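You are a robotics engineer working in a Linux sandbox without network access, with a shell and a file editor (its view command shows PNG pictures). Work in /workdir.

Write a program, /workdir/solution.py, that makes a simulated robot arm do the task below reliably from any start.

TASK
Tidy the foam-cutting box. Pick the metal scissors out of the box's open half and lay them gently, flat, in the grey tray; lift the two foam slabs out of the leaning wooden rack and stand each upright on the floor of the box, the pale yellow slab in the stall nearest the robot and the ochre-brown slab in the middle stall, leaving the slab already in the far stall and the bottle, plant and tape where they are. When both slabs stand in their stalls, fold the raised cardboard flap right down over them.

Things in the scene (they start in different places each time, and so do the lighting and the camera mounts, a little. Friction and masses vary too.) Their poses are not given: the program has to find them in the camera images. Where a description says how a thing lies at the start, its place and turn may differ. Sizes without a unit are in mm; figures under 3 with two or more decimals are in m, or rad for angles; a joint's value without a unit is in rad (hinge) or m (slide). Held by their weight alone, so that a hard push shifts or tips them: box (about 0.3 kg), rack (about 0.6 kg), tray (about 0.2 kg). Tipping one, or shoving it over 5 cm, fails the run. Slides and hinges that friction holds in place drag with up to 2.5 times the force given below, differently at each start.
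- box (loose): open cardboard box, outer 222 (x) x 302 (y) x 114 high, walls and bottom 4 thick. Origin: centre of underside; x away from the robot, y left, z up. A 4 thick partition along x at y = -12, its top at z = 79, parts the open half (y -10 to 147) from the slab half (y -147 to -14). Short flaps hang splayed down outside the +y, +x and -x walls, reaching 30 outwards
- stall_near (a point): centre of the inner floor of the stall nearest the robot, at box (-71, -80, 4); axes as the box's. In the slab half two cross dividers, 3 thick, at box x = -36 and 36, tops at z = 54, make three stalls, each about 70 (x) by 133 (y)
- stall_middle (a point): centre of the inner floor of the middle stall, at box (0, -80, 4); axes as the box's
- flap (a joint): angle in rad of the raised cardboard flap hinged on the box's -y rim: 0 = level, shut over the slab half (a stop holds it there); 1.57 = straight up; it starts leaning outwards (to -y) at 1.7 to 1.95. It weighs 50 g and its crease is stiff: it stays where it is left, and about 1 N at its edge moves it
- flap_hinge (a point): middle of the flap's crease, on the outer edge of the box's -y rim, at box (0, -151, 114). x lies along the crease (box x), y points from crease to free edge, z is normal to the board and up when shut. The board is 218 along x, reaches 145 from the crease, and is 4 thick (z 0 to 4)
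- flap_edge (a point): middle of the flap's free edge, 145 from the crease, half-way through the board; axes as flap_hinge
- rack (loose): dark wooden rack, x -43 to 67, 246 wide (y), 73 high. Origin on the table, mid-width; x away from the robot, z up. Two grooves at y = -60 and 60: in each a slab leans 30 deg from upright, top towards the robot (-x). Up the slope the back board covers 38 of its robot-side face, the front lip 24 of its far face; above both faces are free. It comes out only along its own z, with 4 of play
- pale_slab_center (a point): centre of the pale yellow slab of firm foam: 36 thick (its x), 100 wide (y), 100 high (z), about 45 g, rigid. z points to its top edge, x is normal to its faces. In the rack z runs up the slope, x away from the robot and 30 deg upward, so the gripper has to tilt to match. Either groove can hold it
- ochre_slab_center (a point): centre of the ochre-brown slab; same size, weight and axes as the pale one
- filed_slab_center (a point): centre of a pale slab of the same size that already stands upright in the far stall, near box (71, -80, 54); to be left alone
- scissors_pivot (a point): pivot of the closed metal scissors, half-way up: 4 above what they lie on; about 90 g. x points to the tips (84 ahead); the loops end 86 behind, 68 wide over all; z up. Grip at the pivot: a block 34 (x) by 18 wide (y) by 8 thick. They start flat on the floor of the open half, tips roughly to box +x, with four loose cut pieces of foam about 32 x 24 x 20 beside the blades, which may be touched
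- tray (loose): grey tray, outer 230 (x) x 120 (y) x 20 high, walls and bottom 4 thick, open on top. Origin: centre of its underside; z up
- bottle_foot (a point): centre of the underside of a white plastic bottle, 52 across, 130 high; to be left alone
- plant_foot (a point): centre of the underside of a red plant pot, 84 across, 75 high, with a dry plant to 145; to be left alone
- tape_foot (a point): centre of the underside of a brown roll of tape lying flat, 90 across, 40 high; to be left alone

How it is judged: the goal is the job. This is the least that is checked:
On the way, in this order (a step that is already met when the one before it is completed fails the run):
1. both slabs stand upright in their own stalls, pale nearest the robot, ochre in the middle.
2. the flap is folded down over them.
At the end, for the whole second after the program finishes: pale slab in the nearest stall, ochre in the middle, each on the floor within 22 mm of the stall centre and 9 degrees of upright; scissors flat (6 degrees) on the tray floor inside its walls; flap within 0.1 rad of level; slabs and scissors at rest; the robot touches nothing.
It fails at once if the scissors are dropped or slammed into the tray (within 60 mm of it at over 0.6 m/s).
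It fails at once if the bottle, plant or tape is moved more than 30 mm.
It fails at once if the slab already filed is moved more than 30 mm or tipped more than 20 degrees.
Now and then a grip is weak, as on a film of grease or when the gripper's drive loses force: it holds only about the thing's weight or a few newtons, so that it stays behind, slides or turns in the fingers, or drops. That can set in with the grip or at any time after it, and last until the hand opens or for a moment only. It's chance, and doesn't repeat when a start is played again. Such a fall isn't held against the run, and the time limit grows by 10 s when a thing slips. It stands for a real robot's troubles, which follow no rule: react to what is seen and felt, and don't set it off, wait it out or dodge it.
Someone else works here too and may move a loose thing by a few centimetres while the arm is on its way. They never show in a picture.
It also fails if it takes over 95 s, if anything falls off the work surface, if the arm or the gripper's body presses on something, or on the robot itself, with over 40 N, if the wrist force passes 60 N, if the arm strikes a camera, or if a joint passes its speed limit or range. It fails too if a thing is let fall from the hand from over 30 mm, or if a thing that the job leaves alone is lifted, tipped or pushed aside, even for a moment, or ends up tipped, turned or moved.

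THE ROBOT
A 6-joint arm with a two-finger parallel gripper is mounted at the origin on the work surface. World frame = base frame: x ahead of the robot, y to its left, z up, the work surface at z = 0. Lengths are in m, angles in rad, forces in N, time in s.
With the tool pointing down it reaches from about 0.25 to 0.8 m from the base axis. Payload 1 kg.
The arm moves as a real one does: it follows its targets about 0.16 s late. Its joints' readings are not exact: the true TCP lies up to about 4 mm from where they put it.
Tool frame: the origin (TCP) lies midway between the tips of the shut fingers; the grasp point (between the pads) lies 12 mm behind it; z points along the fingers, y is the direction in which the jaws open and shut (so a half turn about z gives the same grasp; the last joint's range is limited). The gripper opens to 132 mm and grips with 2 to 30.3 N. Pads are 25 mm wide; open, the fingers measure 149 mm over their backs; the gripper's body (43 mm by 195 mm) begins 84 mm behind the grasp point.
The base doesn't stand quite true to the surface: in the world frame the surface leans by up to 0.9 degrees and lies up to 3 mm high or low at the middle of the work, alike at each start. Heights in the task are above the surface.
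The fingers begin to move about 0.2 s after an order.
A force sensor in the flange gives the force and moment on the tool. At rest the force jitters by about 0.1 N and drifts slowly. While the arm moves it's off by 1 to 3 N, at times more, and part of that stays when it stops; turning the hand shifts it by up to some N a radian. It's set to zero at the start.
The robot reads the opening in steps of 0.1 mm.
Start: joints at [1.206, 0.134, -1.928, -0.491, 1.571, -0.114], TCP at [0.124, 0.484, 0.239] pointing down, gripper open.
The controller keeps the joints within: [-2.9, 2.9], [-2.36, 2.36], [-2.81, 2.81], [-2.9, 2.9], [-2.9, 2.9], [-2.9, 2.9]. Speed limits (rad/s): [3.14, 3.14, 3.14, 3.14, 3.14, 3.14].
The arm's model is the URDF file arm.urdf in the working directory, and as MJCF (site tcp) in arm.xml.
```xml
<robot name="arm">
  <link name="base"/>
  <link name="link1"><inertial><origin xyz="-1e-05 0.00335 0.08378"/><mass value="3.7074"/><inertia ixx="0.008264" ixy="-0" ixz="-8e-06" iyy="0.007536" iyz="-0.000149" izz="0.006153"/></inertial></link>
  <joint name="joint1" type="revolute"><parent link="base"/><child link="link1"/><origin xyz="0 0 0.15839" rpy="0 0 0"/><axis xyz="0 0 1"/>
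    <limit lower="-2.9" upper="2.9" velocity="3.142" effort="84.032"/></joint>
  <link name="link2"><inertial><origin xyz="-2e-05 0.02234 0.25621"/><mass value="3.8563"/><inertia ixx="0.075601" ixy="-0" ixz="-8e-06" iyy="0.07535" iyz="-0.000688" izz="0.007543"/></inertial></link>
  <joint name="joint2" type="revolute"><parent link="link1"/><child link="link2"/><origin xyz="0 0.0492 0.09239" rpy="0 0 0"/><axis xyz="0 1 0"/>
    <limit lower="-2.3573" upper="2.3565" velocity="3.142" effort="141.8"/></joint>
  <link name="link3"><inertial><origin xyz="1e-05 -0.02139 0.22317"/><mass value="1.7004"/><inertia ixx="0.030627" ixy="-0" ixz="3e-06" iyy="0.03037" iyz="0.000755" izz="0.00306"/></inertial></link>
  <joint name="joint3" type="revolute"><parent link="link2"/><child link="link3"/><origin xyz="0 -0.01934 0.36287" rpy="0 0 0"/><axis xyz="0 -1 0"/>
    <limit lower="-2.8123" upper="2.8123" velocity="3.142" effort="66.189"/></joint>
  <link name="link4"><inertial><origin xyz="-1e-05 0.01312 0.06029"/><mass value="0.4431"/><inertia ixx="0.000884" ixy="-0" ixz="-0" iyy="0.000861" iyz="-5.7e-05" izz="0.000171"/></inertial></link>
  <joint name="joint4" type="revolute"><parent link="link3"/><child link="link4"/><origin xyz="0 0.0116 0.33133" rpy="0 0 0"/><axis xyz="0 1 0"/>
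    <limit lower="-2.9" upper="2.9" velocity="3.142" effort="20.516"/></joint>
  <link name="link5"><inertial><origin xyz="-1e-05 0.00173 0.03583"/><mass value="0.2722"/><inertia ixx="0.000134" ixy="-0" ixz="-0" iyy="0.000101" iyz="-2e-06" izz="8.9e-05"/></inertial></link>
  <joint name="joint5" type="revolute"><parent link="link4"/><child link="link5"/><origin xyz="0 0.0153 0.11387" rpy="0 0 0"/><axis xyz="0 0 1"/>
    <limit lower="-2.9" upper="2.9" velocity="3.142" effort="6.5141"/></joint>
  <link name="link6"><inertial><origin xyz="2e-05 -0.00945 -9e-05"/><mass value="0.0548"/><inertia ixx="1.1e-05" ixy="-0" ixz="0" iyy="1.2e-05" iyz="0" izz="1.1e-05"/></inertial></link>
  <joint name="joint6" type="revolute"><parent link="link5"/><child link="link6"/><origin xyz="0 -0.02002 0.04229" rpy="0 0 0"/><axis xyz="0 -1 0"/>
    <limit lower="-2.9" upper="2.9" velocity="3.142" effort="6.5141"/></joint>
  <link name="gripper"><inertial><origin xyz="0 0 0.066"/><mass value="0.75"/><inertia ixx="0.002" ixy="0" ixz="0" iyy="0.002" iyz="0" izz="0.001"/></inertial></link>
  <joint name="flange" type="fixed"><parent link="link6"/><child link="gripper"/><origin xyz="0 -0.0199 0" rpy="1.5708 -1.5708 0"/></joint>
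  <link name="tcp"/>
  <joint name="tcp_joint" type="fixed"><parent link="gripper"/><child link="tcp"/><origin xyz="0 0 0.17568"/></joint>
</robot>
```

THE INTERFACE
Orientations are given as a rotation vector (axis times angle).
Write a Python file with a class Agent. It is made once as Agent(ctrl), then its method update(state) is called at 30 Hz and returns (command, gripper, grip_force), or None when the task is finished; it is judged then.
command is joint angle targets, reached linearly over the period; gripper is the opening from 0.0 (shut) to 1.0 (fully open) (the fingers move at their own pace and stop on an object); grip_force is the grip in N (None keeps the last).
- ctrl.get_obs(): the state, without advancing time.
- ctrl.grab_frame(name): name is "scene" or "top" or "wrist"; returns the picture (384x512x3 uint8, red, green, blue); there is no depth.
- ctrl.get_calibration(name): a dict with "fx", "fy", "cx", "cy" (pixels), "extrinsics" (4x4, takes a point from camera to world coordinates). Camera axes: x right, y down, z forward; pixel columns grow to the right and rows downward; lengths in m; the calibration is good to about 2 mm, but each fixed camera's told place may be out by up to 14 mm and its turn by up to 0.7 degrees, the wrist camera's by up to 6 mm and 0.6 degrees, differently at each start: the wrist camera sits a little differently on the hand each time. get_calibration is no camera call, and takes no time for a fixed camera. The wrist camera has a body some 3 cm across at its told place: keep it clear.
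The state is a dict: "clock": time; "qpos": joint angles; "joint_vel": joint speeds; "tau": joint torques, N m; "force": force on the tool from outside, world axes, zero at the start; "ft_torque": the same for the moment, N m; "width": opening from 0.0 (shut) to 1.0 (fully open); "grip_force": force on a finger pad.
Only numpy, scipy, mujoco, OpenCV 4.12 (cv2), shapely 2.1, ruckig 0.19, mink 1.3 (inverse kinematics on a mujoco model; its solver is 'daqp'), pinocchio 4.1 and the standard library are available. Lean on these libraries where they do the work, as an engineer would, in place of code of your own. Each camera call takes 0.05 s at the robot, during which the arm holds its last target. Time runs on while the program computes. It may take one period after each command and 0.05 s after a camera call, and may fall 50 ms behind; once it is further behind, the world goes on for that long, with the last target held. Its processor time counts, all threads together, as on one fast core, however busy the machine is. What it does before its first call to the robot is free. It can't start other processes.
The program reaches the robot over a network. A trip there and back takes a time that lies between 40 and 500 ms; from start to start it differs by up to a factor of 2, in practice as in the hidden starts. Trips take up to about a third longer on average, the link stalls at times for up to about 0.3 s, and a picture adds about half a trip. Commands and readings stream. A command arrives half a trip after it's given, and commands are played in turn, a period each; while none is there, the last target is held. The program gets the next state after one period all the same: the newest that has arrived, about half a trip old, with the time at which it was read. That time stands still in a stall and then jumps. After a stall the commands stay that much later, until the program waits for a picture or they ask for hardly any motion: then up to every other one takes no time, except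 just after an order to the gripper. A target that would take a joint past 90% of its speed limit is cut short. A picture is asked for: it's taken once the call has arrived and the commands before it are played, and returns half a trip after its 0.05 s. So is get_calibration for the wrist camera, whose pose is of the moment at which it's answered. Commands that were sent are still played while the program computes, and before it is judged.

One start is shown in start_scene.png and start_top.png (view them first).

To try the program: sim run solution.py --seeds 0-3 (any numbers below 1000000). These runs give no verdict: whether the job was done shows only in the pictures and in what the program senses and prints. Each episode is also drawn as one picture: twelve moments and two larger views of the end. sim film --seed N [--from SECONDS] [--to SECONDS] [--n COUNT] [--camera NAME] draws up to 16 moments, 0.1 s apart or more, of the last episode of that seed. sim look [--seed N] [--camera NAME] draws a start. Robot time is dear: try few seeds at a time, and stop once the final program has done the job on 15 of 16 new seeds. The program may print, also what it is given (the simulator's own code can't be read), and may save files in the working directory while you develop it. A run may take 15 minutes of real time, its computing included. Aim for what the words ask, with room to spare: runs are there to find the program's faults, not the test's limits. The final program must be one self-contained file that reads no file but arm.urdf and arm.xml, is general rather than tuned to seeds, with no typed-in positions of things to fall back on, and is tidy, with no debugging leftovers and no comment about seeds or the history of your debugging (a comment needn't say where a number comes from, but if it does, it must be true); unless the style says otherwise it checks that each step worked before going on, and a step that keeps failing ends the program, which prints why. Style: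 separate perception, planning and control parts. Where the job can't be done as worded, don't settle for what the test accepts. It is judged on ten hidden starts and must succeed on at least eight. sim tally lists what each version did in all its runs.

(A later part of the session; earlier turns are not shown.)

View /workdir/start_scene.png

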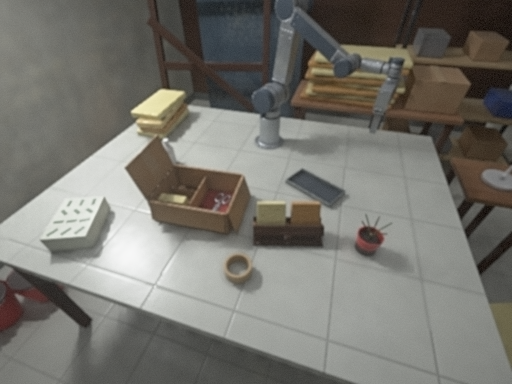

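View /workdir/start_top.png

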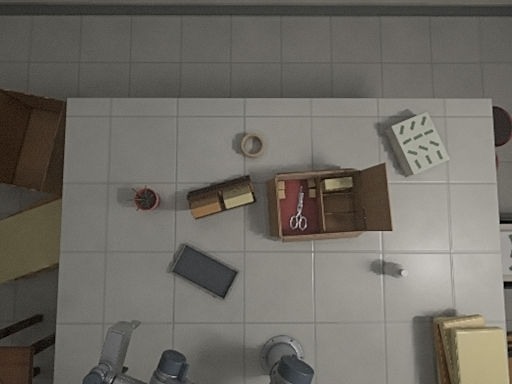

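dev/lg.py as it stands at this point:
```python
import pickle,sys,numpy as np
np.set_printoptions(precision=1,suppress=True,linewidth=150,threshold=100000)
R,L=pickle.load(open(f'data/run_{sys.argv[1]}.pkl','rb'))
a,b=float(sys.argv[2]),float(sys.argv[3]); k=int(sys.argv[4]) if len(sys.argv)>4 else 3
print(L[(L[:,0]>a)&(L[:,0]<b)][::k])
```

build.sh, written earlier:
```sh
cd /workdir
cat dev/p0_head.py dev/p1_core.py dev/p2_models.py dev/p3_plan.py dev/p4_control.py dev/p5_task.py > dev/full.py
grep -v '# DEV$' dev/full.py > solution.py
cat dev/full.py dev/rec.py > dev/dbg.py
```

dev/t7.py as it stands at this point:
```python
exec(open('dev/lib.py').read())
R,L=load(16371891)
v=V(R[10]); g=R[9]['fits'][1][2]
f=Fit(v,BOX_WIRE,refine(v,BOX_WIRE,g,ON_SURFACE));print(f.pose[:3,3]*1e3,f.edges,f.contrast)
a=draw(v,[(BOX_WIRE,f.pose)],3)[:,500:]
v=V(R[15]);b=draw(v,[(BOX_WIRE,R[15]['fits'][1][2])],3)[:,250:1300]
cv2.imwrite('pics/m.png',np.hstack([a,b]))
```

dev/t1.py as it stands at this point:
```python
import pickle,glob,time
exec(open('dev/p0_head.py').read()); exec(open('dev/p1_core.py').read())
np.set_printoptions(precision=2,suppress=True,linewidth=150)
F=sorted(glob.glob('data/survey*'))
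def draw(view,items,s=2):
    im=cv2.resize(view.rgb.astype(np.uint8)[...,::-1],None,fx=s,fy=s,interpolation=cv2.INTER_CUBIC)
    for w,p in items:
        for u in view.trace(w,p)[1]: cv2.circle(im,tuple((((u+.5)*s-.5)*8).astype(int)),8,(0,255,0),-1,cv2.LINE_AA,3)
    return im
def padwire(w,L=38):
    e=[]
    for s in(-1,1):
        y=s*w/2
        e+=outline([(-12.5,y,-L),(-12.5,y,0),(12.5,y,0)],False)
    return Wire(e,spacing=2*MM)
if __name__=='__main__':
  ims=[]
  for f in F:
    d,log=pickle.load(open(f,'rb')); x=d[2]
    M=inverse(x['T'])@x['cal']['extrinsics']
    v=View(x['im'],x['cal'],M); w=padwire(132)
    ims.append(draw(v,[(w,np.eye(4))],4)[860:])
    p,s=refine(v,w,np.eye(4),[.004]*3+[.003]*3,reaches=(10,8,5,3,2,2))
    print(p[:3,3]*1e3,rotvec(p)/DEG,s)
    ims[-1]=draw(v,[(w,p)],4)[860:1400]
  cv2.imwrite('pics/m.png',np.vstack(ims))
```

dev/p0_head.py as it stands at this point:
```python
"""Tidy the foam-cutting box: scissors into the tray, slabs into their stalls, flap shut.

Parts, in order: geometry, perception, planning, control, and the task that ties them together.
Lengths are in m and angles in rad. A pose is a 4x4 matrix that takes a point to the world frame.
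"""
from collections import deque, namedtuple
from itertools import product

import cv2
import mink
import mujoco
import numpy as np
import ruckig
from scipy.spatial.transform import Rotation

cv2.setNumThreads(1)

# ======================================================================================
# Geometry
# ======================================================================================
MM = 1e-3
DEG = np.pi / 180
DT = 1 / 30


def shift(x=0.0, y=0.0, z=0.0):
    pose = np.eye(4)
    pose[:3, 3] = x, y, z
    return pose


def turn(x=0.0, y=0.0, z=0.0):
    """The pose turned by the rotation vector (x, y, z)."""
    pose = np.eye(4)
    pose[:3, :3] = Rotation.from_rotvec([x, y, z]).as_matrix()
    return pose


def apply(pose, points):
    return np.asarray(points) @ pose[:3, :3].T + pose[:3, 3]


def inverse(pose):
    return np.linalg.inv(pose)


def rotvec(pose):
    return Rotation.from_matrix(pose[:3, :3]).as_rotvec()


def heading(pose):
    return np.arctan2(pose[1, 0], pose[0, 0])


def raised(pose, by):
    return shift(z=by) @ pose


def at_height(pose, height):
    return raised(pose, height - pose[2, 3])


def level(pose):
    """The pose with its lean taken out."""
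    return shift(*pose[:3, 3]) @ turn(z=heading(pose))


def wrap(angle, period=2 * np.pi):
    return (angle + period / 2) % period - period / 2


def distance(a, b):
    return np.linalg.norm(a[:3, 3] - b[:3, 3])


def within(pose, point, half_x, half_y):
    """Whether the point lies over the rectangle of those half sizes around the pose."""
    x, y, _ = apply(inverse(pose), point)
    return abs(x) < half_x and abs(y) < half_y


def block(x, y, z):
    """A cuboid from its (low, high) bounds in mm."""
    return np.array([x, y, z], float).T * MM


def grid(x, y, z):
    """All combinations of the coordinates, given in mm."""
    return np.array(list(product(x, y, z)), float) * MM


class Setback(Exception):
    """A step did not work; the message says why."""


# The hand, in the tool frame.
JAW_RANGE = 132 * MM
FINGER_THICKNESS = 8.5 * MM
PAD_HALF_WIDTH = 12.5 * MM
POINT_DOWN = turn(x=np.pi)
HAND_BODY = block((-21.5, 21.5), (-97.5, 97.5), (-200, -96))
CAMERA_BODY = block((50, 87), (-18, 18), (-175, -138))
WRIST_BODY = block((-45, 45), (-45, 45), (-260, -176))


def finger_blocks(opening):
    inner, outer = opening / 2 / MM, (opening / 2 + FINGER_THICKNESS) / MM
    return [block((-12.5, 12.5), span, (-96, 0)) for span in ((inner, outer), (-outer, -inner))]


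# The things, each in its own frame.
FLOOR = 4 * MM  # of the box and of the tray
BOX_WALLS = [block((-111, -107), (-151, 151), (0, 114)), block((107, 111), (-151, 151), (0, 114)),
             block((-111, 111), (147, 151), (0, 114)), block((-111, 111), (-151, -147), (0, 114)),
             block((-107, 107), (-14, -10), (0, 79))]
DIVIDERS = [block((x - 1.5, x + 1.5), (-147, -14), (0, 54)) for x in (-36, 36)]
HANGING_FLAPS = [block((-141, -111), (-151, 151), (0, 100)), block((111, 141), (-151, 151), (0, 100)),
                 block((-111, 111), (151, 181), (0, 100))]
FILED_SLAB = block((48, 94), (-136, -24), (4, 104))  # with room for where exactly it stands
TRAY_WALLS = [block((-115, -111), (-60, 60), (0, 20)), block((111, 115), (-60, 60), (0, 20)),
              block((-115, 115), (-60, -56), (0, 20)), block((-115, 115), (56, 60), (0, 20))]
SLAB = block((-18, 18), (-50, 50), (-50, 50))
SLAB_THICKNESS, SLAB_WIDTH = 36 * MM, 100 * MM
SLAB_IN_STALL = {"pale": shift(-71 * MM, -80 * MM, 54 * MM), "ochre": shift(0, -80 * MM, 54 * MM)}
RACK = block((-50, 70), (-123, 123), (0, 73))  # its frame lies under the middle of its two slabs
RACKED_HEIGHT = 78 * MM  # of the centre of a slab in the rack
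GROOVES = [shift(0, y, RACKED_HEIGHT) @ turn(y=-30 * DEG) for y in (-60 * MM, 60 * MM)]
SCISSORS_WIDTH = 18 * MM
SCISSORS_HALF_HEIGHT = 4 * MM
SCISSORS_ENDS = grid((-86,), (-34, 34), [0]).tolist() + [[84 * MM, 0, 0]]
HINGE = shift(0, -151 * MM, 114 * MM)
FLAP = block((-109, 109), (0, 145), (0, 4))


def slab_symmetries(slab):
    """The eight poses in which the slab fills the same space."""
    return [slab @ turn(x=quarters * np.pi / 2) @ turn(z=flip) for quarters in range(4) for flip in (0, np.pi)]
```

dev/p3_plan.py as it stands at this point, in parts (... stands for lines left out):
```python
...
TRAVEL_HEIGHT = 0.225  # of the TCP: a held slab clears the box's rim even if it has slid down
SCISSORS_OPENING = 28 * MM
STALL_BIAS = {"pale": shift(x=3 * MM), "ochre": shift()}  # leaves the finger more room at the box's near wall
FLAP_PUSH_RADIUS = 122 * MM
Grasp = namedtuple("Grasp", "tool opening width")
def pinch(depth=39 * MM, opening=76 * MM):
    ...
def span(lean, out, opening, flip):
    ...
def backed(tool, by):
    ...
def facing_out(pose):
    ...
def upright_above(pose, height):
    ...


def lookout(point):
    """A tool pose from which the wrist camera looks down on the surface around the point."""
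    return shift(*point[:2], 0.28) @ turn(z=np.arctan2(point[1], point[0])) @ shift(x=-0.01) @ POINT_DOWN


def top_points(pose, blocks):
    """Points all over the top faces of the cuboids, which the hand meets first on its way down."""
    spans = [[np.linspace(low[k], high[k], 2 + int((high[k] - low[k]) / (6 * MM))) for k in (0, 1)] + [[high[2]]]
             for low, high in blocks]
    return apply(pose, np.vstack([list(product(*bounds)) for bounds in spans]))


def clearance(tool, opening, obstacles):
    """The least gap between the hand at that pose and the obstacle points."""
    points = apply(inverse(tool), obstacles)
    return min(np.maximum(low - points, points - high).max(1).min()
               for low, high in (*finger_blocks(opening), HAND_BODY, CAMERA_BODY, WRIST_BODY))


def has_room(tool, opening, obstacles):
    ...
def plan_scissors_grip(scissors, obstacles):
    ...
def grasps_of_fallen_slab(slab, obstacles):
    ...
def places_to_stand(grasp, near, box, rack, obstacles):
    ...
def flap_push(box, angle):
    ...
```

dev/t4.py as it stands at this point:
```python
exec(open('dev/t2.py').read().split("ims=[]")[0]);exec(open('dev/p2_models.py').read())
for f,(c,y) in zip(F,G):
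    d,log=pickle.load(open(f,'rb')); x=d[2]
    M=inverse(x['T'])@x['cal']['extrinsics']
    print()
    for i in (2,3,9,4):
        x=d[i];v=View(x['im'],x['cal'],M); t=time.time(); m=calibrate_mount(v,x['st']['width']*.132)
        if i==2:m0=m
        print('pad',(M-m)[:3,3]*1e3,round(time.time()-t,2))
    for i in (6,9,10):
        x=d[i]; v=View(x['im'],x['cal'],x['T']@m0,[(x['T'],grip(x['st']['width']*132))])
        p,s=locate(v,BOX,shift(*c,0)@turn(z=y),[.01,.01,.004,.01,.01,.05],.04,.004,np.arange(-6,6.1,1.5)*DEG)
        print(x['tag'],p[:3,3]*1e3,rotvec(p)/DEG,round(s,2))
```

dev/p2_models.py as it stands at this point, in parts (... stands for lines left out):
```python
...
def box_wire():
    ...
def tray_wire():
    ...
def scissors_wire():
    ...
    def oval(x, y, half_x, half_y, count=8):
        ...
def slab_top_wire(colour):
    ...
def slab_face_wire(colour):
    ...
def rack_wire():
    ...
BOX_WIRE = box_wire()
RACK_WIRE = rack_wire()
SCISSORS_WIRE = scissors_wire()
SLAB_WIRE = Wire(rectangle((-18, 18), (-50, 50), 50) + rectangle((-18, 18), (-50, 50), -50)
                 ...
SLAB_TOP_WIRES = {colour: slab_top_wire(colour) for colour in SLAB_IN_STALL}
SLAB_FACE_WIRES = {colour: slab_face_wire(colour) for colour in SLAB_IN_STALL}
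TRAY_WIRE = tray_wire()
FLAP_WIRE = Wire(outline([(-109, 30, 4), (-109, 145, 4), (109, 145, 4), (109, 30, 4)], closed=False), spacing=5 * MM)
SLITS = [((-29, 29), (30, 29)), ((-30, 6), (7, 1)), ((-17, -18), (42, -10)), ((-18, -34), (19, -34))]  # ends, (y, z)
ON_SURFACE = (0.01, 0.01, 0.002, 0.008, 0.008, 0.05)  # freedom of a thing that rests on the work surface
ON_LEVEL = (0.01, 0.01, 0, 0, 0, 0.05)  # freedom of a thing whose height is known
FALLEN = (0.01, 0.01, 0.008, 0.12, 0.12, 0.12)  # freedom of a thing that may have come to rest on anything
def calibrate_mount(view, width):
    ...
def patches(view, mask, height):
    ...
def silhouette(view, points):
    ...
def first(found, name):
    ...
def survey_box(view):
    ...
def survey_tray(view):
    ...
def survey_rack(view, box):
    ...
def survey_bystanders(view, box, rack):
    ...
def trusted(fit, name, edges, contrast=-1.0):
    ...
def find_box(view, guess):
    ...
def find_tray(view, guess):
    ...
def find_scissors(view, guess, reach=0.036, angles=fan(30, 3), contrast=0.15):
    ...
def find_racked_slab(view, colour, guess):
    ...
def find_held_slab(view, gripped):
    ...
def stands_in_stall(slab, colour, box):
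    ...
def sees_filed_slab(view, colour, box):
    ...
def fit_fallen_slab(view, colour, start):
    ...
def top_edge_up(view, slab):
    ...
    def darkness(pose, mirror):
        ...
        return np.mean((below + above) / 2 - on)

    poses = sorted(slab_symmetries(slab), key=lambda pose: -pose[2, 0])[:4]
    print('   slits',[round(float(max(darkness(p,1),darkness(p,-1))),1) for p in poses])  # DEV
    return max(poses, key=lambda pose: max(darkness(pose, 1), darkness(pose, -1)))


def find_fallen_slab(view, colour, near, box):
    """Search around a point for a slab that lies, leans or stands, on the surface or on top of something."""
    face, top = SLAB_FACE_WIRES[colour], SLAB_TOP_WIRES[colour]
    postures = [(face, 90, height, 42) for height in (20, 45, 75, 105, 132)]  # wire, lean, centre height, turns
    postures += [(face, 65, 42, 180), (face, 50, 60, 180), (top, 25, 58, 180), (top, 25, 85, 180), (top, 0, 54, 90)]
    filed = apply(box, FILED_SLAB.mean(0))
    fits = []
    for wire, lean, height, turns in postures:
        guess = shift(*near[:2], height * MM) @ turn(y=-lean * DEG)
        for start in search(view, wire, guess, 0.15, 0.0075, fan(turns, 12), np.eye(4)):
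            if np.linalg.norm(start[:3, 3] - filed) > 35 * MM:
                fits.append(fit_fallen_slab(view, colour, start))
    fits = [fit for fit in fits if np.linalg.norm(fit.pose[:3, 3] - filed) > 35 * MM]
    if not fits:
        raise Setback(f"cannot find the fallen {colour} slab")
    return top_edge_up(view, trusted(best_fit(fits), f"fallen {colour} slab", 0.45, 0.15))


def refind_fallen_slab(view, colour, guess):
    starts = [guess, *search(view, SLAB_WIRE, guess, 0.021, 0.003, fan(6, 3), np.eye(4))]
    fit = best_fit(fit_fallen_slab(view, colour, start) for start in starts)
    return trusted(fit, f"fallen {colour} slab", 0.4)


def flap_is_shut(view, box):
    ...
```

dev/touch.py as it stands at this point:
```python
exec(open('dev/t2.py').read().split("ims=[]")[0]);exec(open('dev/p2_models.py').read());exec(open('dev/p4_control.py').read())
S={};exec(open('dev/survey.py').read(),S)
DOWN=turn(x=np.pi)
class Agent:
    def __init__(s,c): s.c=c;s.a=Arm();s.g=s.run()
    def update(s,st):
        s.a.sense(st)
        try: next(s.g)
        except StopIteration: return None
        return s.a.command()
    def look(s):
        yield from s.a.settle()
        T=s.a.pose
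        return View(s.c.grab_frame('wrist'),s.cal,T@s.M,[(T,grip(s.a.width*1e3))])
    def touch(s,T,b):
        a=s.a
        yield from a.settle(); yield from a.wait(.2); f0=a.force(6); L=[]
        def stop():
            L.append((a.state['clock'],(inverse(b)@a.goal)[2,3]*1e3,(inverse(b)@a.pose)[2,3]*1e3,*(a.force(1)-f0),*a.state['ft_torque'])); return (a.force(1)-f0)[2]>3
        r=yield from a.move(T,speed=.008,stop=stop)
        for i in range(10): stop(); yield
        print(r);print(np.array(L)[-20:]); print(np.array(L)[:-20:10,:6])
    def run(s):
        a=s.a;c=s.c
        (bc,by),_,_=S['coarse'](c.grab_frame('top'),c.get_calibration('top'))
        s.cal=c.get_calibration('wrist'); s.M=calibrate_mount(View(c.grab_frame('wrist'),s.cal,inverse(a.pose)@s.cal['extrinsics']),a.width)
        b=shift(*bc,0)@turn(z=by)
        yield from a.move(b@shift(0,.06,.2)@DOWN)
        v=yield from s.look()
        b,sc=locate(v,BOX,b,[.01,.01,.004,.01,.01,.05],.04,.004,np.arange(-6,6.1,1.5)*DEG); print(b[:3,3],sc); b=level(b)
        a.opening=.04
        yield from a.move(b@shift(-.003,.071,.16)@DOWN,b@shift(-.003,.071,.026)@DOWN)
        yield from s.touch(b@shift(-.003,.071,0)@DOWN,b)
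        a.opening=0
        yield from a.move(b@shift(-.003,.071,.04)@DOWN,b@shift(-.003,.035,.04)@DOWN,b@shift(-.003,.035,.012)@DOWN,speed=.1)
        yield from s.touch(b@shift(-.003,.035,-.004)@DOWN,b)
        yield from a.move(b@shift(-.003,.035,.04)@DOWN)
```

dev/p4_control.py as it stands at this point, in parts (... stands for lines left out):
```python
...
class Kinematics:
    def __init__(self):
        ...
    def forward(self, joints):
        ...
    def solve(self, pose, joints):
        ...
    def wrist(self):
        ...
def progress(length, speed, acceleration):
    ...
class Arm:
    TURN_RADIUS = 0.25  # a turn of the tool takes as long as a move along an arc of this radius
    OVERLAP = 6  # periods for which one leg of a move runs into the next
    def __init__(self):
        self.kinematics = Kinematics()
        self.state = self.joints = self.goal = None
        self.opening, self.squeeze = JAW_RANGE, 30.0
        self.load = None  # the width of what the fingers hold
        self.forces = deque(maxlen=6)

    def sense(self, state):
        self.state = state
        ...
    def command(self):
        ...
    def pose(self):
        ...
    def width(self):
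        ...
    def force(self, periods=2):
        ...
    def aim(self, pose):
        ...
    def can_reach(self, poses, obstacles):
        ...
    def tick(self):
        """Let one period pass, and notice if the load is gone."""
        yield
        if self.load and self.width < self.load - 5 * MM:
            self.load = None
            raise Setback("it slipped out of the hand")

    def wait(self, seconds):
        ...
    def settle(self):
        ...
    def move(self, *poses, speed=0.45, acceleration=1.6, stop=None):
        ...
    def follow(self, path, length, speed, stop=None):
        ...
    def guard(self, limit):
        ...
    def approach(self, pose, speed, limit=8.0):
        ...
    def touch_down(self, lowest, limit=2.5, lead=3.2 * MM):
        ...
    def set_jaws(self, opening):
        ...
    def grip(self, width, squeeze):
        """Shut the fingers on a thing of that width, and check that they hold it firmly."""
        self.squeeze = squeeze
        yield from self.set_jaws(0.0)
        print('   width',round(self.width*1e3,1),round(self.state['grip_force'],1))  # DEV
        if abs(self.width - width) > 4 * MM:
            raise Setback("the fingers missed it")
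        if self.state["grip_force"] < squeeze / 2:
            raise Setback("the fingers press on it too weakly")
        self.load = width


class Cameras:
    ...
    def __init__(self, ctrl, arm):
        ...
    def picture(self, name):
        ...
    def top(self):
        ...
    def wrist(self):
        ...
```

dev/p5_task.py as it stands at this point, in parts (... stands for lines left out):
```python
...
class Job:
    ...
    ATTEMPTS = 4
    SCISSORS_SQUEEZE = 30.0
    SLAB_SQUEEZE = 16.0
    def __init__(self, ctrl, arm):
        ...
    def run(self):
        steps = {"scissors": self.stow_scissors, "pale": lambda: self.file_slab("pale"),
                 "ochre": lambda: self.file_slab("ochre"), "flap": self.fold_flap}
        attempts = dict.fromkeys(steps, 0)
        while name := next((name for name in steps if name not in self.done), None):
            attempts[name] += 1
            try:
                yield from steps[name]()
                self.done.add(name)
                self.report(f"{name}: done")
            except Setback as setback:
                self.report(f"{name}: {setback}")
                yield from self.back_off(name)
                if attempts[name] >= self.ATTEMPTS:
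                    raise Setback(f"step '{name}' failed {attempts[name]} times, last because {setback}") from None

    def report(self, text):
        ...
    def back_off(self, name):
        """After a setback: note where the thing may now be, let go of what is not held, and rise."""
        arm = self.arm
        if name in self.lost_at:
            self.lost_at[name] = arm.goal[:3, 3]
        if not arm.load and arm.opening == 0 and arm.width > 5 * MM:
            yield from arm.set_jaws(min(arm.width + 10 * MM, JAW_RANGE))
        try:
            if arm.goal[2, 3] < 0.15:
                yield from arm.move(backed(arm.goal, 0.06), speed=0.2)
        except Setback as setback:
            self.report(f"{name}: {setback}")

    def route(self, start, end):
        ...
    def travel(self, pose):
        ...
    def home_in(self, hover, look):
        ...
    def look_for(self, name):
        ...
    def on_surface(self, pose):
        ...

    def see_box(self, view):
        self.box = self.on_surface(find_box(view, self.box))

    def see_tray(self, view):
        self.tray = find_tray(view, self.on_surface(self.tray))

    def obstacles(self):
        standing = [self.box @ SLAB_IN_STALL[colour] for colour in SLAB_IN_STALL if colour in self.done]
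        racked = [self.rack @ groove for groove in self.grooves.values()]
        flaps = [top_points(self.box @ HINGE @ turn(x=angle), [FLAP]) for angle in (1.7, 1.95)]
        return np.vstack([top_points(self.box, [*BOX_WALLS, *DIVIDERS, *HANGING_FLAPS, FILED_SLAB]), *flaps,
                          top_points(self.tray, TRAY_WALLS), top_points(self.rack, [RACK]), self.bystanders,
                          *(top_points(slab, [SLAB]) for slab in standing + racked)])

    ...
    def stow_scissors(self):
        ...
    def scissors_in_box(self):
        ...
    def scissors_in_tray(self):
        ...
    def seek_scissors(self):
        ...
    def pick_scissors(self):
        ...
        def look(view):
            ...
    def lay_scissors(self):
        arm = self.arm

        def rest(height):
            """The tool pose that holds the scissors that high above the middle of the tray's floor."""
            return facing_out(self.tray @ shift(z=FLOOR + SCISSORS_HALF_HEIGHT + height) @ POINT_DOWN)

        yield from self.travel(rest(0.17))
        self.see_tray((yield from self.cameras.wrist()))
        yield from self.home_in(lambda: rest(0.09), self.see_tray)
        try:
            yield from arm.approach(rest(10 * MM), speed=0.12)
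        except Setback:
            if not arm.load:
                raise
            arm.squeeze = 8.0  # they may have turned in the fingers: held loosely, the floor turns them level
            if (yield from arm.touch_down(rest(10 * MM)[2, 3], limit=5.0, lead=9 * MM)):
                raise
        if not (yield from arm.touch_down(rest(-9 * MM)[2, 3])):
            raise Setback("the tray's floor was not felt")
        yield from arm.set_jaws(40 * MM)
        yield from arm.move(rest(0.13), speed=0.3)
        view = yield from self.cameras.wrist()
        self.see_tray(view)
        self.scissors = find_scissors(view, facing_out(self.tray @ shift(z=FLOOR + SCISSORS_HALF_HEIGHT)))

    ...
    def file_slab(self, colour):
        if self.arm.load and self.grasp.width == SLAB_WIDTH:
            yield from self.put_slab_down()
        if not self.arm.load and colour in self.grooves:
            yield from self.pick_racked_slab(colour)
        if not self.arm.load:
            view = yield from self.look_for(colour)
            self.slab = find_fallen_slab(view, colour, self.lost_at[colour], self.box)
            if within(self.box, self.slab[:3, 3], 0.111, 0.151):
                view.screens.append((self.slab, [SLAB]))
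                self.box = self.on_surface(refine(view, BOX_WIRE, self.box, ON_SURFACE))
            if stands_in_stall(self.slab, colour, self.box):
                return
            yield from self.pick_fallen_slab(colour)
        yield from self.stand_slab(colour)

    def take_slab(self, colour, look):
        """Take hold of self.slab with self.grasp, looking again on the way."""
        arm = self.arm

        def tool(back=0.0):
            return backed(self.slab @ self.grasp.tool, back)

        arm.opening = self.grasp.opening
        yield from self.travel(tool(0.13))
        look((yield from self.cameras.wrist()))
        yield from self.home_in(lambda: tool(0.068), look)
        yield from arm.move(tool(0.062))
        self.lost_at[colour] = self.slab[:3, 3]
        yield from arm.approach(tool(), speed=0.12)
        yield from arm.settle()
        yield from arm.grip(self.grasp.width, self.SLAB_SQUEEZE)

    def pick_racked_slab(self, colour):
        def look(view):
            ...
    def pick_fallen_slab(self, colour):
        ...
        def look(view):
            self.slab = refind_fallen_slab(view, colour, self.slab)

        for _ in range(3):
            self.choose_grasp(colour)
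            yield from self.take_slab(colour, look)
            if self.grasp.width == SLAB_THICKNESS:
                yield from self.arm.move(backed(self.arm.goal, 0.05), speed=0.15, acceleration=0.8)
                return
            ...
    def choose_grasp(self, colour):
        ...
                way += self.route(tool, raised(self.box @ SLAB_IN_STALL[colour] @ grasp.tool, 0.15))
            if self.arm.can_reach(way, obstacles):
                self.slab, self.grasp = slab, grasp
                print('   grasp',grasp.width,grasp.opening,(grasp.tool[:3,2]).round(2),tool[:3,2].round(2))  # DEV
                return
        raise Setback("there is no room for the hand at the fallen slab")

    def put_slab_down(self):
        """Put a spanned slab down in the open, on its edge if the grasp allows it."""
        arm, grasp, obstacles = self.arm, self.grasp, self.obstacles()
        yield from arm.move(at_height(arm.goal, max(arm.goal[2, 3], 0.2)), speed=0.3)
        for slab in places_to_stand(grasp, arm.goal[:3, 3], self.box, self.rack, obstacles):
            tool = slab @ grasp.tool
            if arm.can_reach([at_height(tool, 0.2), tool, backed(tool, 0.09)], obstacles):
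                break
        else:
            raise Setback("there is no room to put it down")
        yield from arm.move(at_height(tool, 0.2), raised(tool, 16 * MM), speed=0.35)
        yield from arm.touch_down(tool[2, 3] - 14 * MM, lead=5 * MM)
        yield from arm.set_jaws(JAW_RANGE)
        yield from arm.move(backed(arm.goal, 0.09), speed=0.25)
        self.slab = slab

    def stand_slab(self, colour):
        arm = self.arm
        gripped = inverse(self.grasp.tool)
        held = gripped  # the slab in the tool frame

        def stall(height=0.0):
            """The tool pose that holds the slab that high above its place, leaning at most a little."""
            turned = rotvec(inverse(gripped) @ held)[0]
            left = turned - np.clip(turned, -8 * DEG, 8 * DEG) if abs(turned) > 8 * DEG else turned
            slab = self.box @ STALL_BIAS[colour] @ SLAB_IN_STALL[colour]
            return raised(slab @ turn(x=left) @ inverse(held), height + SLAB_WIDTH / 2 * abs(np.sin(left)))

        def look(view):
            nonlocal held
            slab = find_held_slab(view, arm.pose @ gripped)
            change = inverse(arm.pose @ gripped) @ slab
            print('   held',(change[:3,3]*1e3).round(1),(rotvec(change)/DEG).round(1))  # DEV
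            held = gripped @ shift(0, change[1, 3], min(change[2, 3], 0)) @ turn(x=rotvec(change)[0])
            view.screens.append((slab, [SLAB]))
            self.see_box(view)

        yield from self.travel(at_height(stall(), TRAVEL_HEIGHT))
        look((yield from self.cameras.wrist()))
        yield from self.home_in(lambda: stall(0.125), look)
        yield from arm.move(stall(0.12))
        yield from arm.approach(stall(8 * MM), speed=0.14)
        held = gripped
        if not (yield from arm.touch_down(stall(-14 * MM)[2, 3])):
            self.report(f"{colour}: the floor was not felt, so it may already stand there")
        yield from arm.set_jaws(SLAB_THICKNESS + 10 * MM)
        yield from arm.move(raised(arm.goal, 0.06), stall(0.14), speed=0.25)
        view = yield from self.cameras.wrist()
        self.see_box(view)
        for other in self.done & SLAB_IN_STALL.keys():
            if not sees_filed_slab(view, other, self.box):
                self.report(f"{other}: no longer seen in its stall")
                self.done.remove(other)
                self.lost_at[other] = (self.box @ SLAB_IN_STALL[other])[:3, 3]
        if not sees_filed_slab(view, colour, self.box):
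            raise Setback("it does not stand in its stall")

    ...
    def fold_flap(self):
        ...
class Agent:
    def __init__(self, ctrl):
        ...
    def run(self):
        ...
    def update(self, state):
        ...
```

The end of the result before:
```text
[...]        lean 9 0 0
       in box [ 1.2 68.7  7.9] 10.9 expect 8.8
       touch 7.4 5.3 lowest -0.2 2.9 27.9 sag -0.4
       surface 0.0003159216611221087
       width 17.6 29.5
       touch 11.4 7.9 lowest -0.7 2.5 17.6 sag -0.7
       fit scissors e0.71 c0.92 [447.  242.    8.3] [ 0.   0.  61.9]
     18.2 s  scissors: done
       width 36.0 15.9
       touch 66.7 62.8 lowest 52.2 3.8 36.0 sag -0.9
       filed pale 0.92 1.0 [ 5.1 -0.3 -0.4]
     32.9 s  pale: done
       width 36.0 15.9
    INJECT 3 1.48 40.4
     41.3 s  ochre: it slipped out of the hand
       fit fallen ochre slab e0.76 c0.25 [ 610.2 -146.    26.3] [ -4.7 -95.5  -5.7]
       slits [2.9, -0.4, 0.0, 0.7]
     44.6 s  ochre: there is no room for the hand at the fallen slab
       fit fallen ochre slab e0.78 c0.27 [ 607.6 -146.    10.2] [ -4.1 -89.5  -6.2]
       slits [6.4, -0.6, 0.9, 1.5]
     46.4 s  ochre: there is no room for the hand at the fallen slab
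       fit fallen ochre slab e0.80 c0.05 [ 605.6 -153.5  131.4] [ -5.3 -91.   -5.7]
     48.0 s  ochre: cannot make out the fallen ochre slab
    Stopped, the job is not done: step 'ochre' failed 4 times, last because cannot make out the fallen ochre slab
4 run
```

```bash
cd /workdir; cat > dev/t13.py <<'E'
exec(open('dev/lib.py').read())
o=[]
for id in (78188158,77997066,77952723):
    R,L=load(id); I=[i for i,r in enumerate(R) if r['t']>41.5][:4]; print(I)
    ims=[R[i]['im'][...,::-1] for i in I]
    while len(ims)<4: ims.append((np.dstack([V(R[I[0]]).tint('ochre')]*3)*255).astype(np.uint8))
    o.append(np.hstack(ims))
cv2.imwrite('pics/m.png',np.vstack(o))
E
python dev/t13.py; python dev/lg.py 57299642 8.4 9.6 2; ls pics | grep _22
```

View /workdir/pics/m.png

```text
[14, 15, 16]
[15, 16, 17, 18]
[14, 15, 16]
[[   8.4   27.9    3.2   -2.4   -0.4    5.9  627.9 -104.     8. ]
 [   8.5   27.9    3.8   -2.4   -0.3    6.7  628.2 -104.1    8. ]
 [   8.6   27.9    4.3   -2.7   -0.2    8.2  628.6 -104.1    7.9]
 [   8.7   27.9    3.9   -2.6    0.3    7.4  628.7 -104.2    7.9]
 [   8.7   27.9    3.9   -2.5    0.3    7.4  628.7 -104.2    7.9]
 [   8.8   22.7    0.4    1.3   -1.     0.3  628.5 -104.3    7.8]
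 [   8.8   17.6   29.6    1.3   -0.6   -0.8  628.5 -104.2    7.8]
 [   8.9   17.6   29.6    1.4   -0.8    0.5  628.5 -104.2    7.7]
 [   9.    17.6   30.2    0.4   -0.7    3.2  628.4 -104.2    7.7]
 [   9.1   17.7   19.7    1.5   -0.4    2.7  628.4 -104.2    7.7]
 [   9.1   17.7   19.2    1.1   -0.6    2.8  628.4 -104.2    7.7]
 [   9.2   17.7   19.2    1.6   -0.7    2.5  628.4 -104.1    7.7]
 [   9.2   17.7   19.2    1.5   -0.8    3.2  628.4 -104.1    7.7]
 [   9.3   17.7   19.1    1.8   -0.9    1.9  628.1 -104.1    7.7]
 [   9.4   17.2   19.1    1.3   -2.    -0.4  627.2 -103.8    9.5]
 [   9.4    4.7    0.     1.7   -0.8   -1.6  627.5 -104.1   15.7]
 [   9.5    1.4    0.     1.3   -0.3   -1.   627.9 -104.2   22.9]
 [   9.6    0.5    0.     0.9   -0.7   -0.9  628.7 -104.4   33.5]]
film_31_22.png
```

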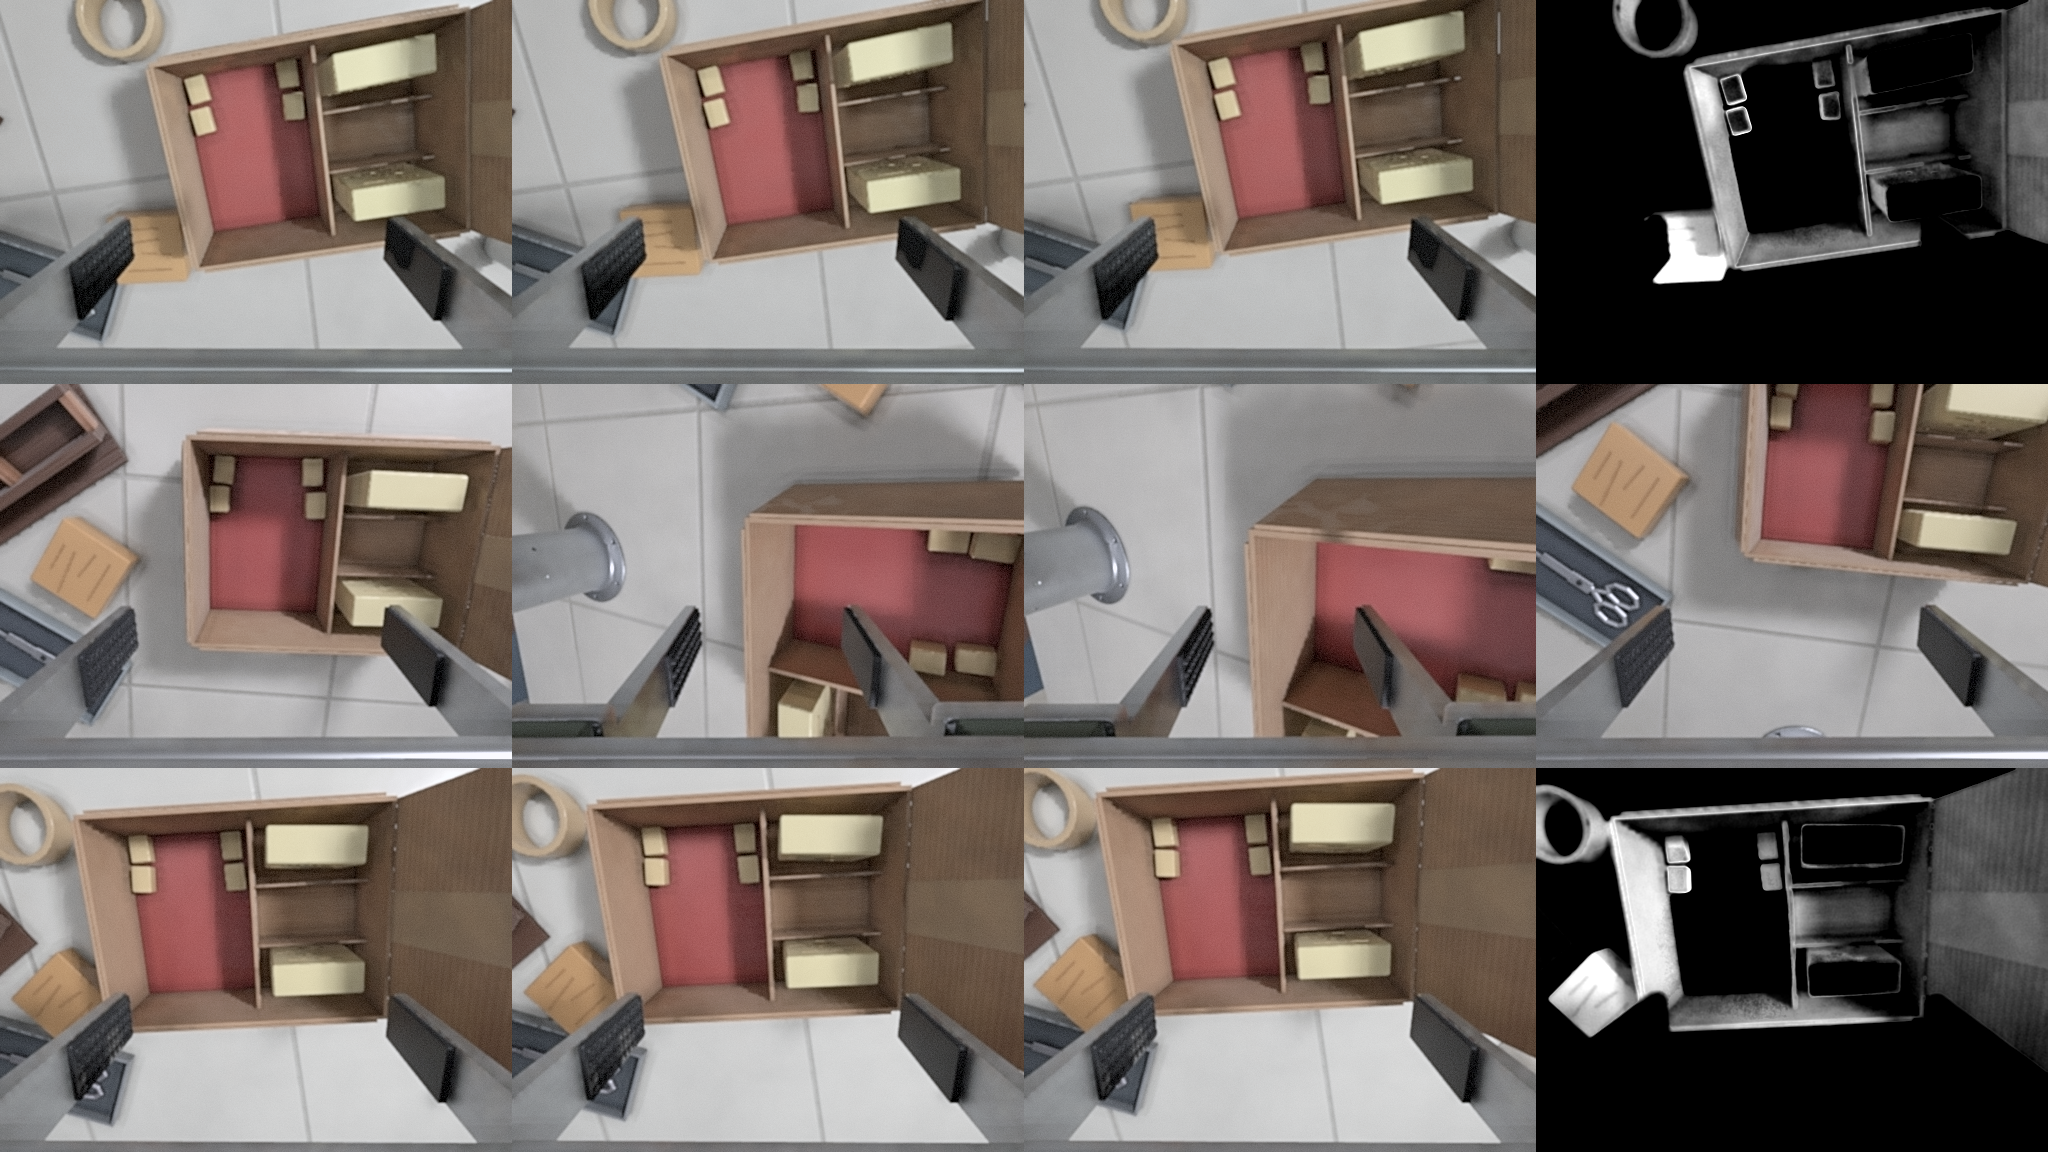

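```bash
cd /workdir; python - <<'E'
exec(open('dev/sub.py').read())
sub('dev/p0_head.py',[('def slab_symmetries','''def solid_points(pose, blocks, tops_only=False):
    """Points all through the cuboids, or all over their top faces."""
    points = []
    for low, high in blocks:
        axes = [np.linspace(a, b, 2 + int((b - a) / (6 * MM))) for a, b in zip(low, high)]
        if tops_only:
            axes[2] = high[2:]
        points.append(np.stack(np.meshgrid(*axes), -1).reshape(-1, 3))
    return apply(pose, np.vstack(points))


def slab_symmetries''')])
sub('dev/p3_plan.py',[(('def top_points','def clearance'),'''def top_points(pose, blocks):
    """Points on the top faces of the cuboids, which the hand meets first on its way down."""
    return solid_points(pose, blocks, tops_only=True)


'''),('shift(x=-0.01) @ POINT_DOWN','shift(x=-0.04) @ POINT_DOWN')])
sub('dev/p2_models.py',[(('def find_fallen_slab','def refind'),'''def slab_outside_box(view, colour, box, bystanders):
    """The middle of a large patch of the slab's colour that is neither box nor bystander, or None."""
    cardboard = silhouette(view, apply(box, grid((-143, 143), (-153, 183), [55])
                                       .tolist() + grid((-118, 118), (-153, 158), (0, 116)).tolist()))
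    cardboard |= silhouette(view, apply(box, grid((-115, 115), (-220, -145), (110, 262))))
    mask = cv2.erode(((view.tint(colour) > 0.5) & ~cardboard).astype(np.uint8), np.ones((9, 9), np.uint8))
    for patch in patches(view, mask, SLAB_THICKNESS):
        middle = patch.mean(0)
        if len(patch) > 300 and not (np.linalg.norm(bystanders[:, :2] - middle[:2], axis=1) < 0.035).any():
            return middle
    return None


def find_fallen_slab(view, colour, near, reach, box, solids):
    """Search around a point for a slab that lies, leans or stands, and does not pass through the solid points."""
    face, top = SLAB_FACE_WIRES[colour], SLAB_TOP_WIRES[colour]
    postures = [(face, 90, height, 42) for height in (20, 45, 75, 105, 132)]  # wire, lean, centre height, turns
    postures += [(face, 65, 42, 180), (face, 50, 60, 180), (top, 25, 58, 180), (top, 25, 85, 180), (top, 0, 54, 90)]
    solids = np.vstack([solids, solid_points(box, [*BOX_WALLS, *DIVIDERS, block((60, 82), (-120, -40), (4, 100))])])

    def possible(pose, slack):
        local = apply(inverse(pose), solids)
        lowest = pose[2, 3] - np.abs(pose[2, :3]) @ SLAB[1] - box[2, 3]
        return lowest > -slack - 6 * MM and not (np.abs(local) < SLAB[1] - slack).all(1).any()

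    fits = []
    for wire, lean, height, turns in postures:
        guess = shift(*near[:2], height * MM) @ turn(y=-lean * DEG)
        starts = search(view, wire, guess, reach, 0.006, fan(turns, 12), np.eye(4), keep=12)
        fits += [fit_fallen_slab(view, colour, start) for start in [s for s in starts if possible(s, 13 * MM)][:3]]
    fits = [fit for fit in fits if possible(fit.pose, 8 * MM)]
    if not fits:
        raise Setback(f"cannot find the fallen {colour} slab")
    return top_edge_up(view, trusted(best_fit(fits), f"fallen {colour} slab", 0.5, 0.3))


'''),('''f"fallen {colour} slab", 0.4)''','''f"fallen {colour} slab", 0.45, 0.2)''')])
sub('dev/p4_control.py',[('''        self.load = None  # the width of what the fingers hold
''','''        self.load = None  # the width of what the fingers hold
        self.last_felt = None  # where the TCP was when the pads last pressed on it
'''),
('''            self.load = None
            raise Setback("it slipped out of the hand")
''','''            self.load = None
            raise Slip("it slipped out of the hand")
        if self.load and self.state["grip_force"] > 0.3:
            self.last_felt = self.pose[:3, 3]
'''),('        self.load = width\n','        self.load, self.last_felt = width, self.pose[:3, 3]\n')])
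sub('dev/p0_head.py',[('# The hand, in','''class Slip(Setback):
    """The thing in the hand is gone."""


# The hand, in''')])
sub('dev/p5_task.py',[('''                yield from self.back_off(name)
''','''                if isinstance(setback, Slip):
                    self.lost_at[name] = self.arm.last_felt
                yield from self.back_off(name)
'''),
('''"""After a setback: note where the thing may now be, let go of what is not held, and rise."""''','''"""After a setback: let go of what is not properly held, and draw back."""'''),
('''        if name in self.lost_at:
            self.lost_at[name] = arm.goal[:3, 3]
''',''),
(('            view = yield from self.look_for(colour)','            if stands_in'),'            yield from self.seek_slab(colour)\n'),
('    def take_slab(','''    def seek_slab(self, colour):
        """Find a fallen slab: at a patch of its colour outside the box if there is one, else in the box."""
        for _ in range(2):
            view = yield from self.look_for(colour)
            patch = slab_outside_box(view, colour, self.box, self.bystanders)
            near = self.box[:3, 3] if patch is None else patch
            off_centre = np.linalg.norm((near - self.lost_at[colour])[:2])
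            self.lost_at[colour] = near
            if off_centre < 0.09:
                break
        others = [solid_points(self.box @ SLAB_IN_STALL[other], [SLAB * 0.6]) for other in self.filed()]
        self.slab = find_fallen_slab(view, colour, near, 0.15 if patch is None else 0.06, self.box,
                                     np.vstack([solid_points(self.rack, [RACK_FOOT]), *others]))
        self.lost_at[colour] = self.slab[:3, 3]
        if within(self.box, self.slab[:3, 3], 0.111, 0.151):
            view.screens.append((self.slab, [SLAB]))
            self.box = self.on_surface(refine(view, BOX_WIRE, self.box, ON_SURFACE))

    def take_slab('''),
('''    def obstacles(self):
        standing = [self.box @ SLAB_IN_STALL[colour] for colour in SLAB_IN_STALL if colour in self.done]''','''    def filed(self):
        return [colour for colour in SLAB_IN_STALL if colour in self.done]

    def obstacles(self):
        standing = [self.box @ SLAB_IN_STALL[colour] for colour in self.filed()]'''),
('for other in self.done & SLAB_IN_STALL.keys():','for other in self.filed():'),
('''        self.slab = slab

''','''        self.slab, self.lost_at[colour] = slab, slab[:3, 3]

'''),('self.put_slab_down()','self.put_slab_down(colour)'),('def put_slab_down(self)','def put_slab_down(self, colour)'),
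('''        yield from arm.set_jaws(40 * MM)
''','''        yield from arm.set_jaws(40 * MM)
        self.lost_at["scissors"] = self.tray[:3, 3]
'''),
('''        yield from arm.set_jaws(SLAB_THICKNESS + 10 * MM)
''','''        yield from arm.set_jaws(SLAB_THICKNESS + 10 * MM)
        self.lost_at[colour] = arm.goal[:3, 3]
'''),
('''                self.lost_at[other] = (self.box @ SLAB_IN_STALL[other])[:3, 3]
''',''),
])
sub('dev/p5_task.py',[('''        self.slab = find_fallen_slab(view, colour, near, 0.15 if patch is None else 0.06, self.box,
                                     np.vstack([solid_points(self.rack, [RACK_FOOT]), *others]))''','''        self.slab = find_fallen_slab(view, colour, near, 0.15 if patch is None else 0.06, self.box, others)''')])
sub('dev/p2_models.py',[('np.vstack([solids, solid','np.vstack([*solids, solid')])
E
bash dev/build.sh; cat > dev/t13.py <<'E'
exec(open('dev/lib.py').read())
o=[]
for id,i,c,b in ((78188158,16,'ochre',11),(77997066,15,'ochre',None),(77997066,18,'ochre',None),(77952723,15,'ochre',None),(78151545,14,'ochre',None),(10747169,11,'pale',None),(10915665,14,'ochre',None),(10716244,9,'pale',None)):
    R,L=load(id); box=[f[2] for r in R[:i] for f in r['fits'] if len(f[0])>150 and f[4]>.85 and abs(f[2][2,3])<.007][-1]
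    v=V(R[i]); p=slab_outside_box(v,c,box,np.zeros((0,3))); t=time.time(); print(id,p)
    try: s=find_fallen_slab(v,c,box[:3,3] if p is None else p,.15 if p is None else .06,box,[]); o.append(draw(v,[(SLAB_WIRE,s)],1))
    except Setback as e: print(e); o.append(draw(v,[],1))
    print(time.time()-t)
cv2.imwrite('pics/m.png',np.vstack([np.hstack(o[:4]),np.hstack(o[4:])]))
E
python dev/t13.py
```

View /workdir/pics/m.png

```text
78188158 [0.43 0.08 0.04]
   fit fallen ochre slab e0.54 c0.75 [430.3  90.5  24.8] [ -4.2 -93.5  -3.6]
   slits [10.3, -1.4, -3.7, -0.1]
0.7882447242736816
77997066 [0.43 0.27 0.04]
   fit fallen ochre slab e0.52 c0.96 [434.1 262.5  28.4] [-20.9 -68.1 -22. ]
   slits [-2.5, 1.5, 1.9, -0.2]
0.9034824371337891
77997066 [0.43 0.27 0.04]
   fit fallen ochre slab e0.62 c0.99 [429.8 267.3  21. ] [-25.9 -85.6 -22.3]
   slits [0.4, 8.9, -0.4, -2.3]
0.9303889274597168
77952723 [0.57 0.18 0.04]
   fit fallen ochre slab e0.65 c0.68 [557.7 170.9  20.8] [ 23.7 -86.8  26.2]
   slits [10.7, 0.0, -0.1, 0.2]
0.9444000720977783
78151545 [ 0.74 -0.02  0.04]
   fit fallen ochre slab e0.42 c0.84 [748.8 -18.   77. ] [  2.1 -92.3  -4.5]
cannot make out the fallen ochre slab
0.4530031681060791
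10747169 None
   fit fallen pale slab e0.88 c1.00 [ 416.8 -285.7   54. ] [-1.1  1.1 -8.4]
   slits [0.7, -0.4, -0.1, -0.6]
1.564058542251587
10915665 [0.66 0.25 0.04]
   fit fallen ochre slab e0.60 c0.76 [627.2 276.5  83.7] [  1.  -24.2   8.7]
   slits [0.8, -2.6, 1.7, 0.4]
0.9627189636230469
10716244 [0.46 0.34 0.04]
   fit fallen pale slab e0.65 c1.00 [452.3 339.1  13.4] [ 26.2 -83.6  31.3]
   slits [13.7, 0.4, -3.1, 0.3]
0.6645891666412354
```

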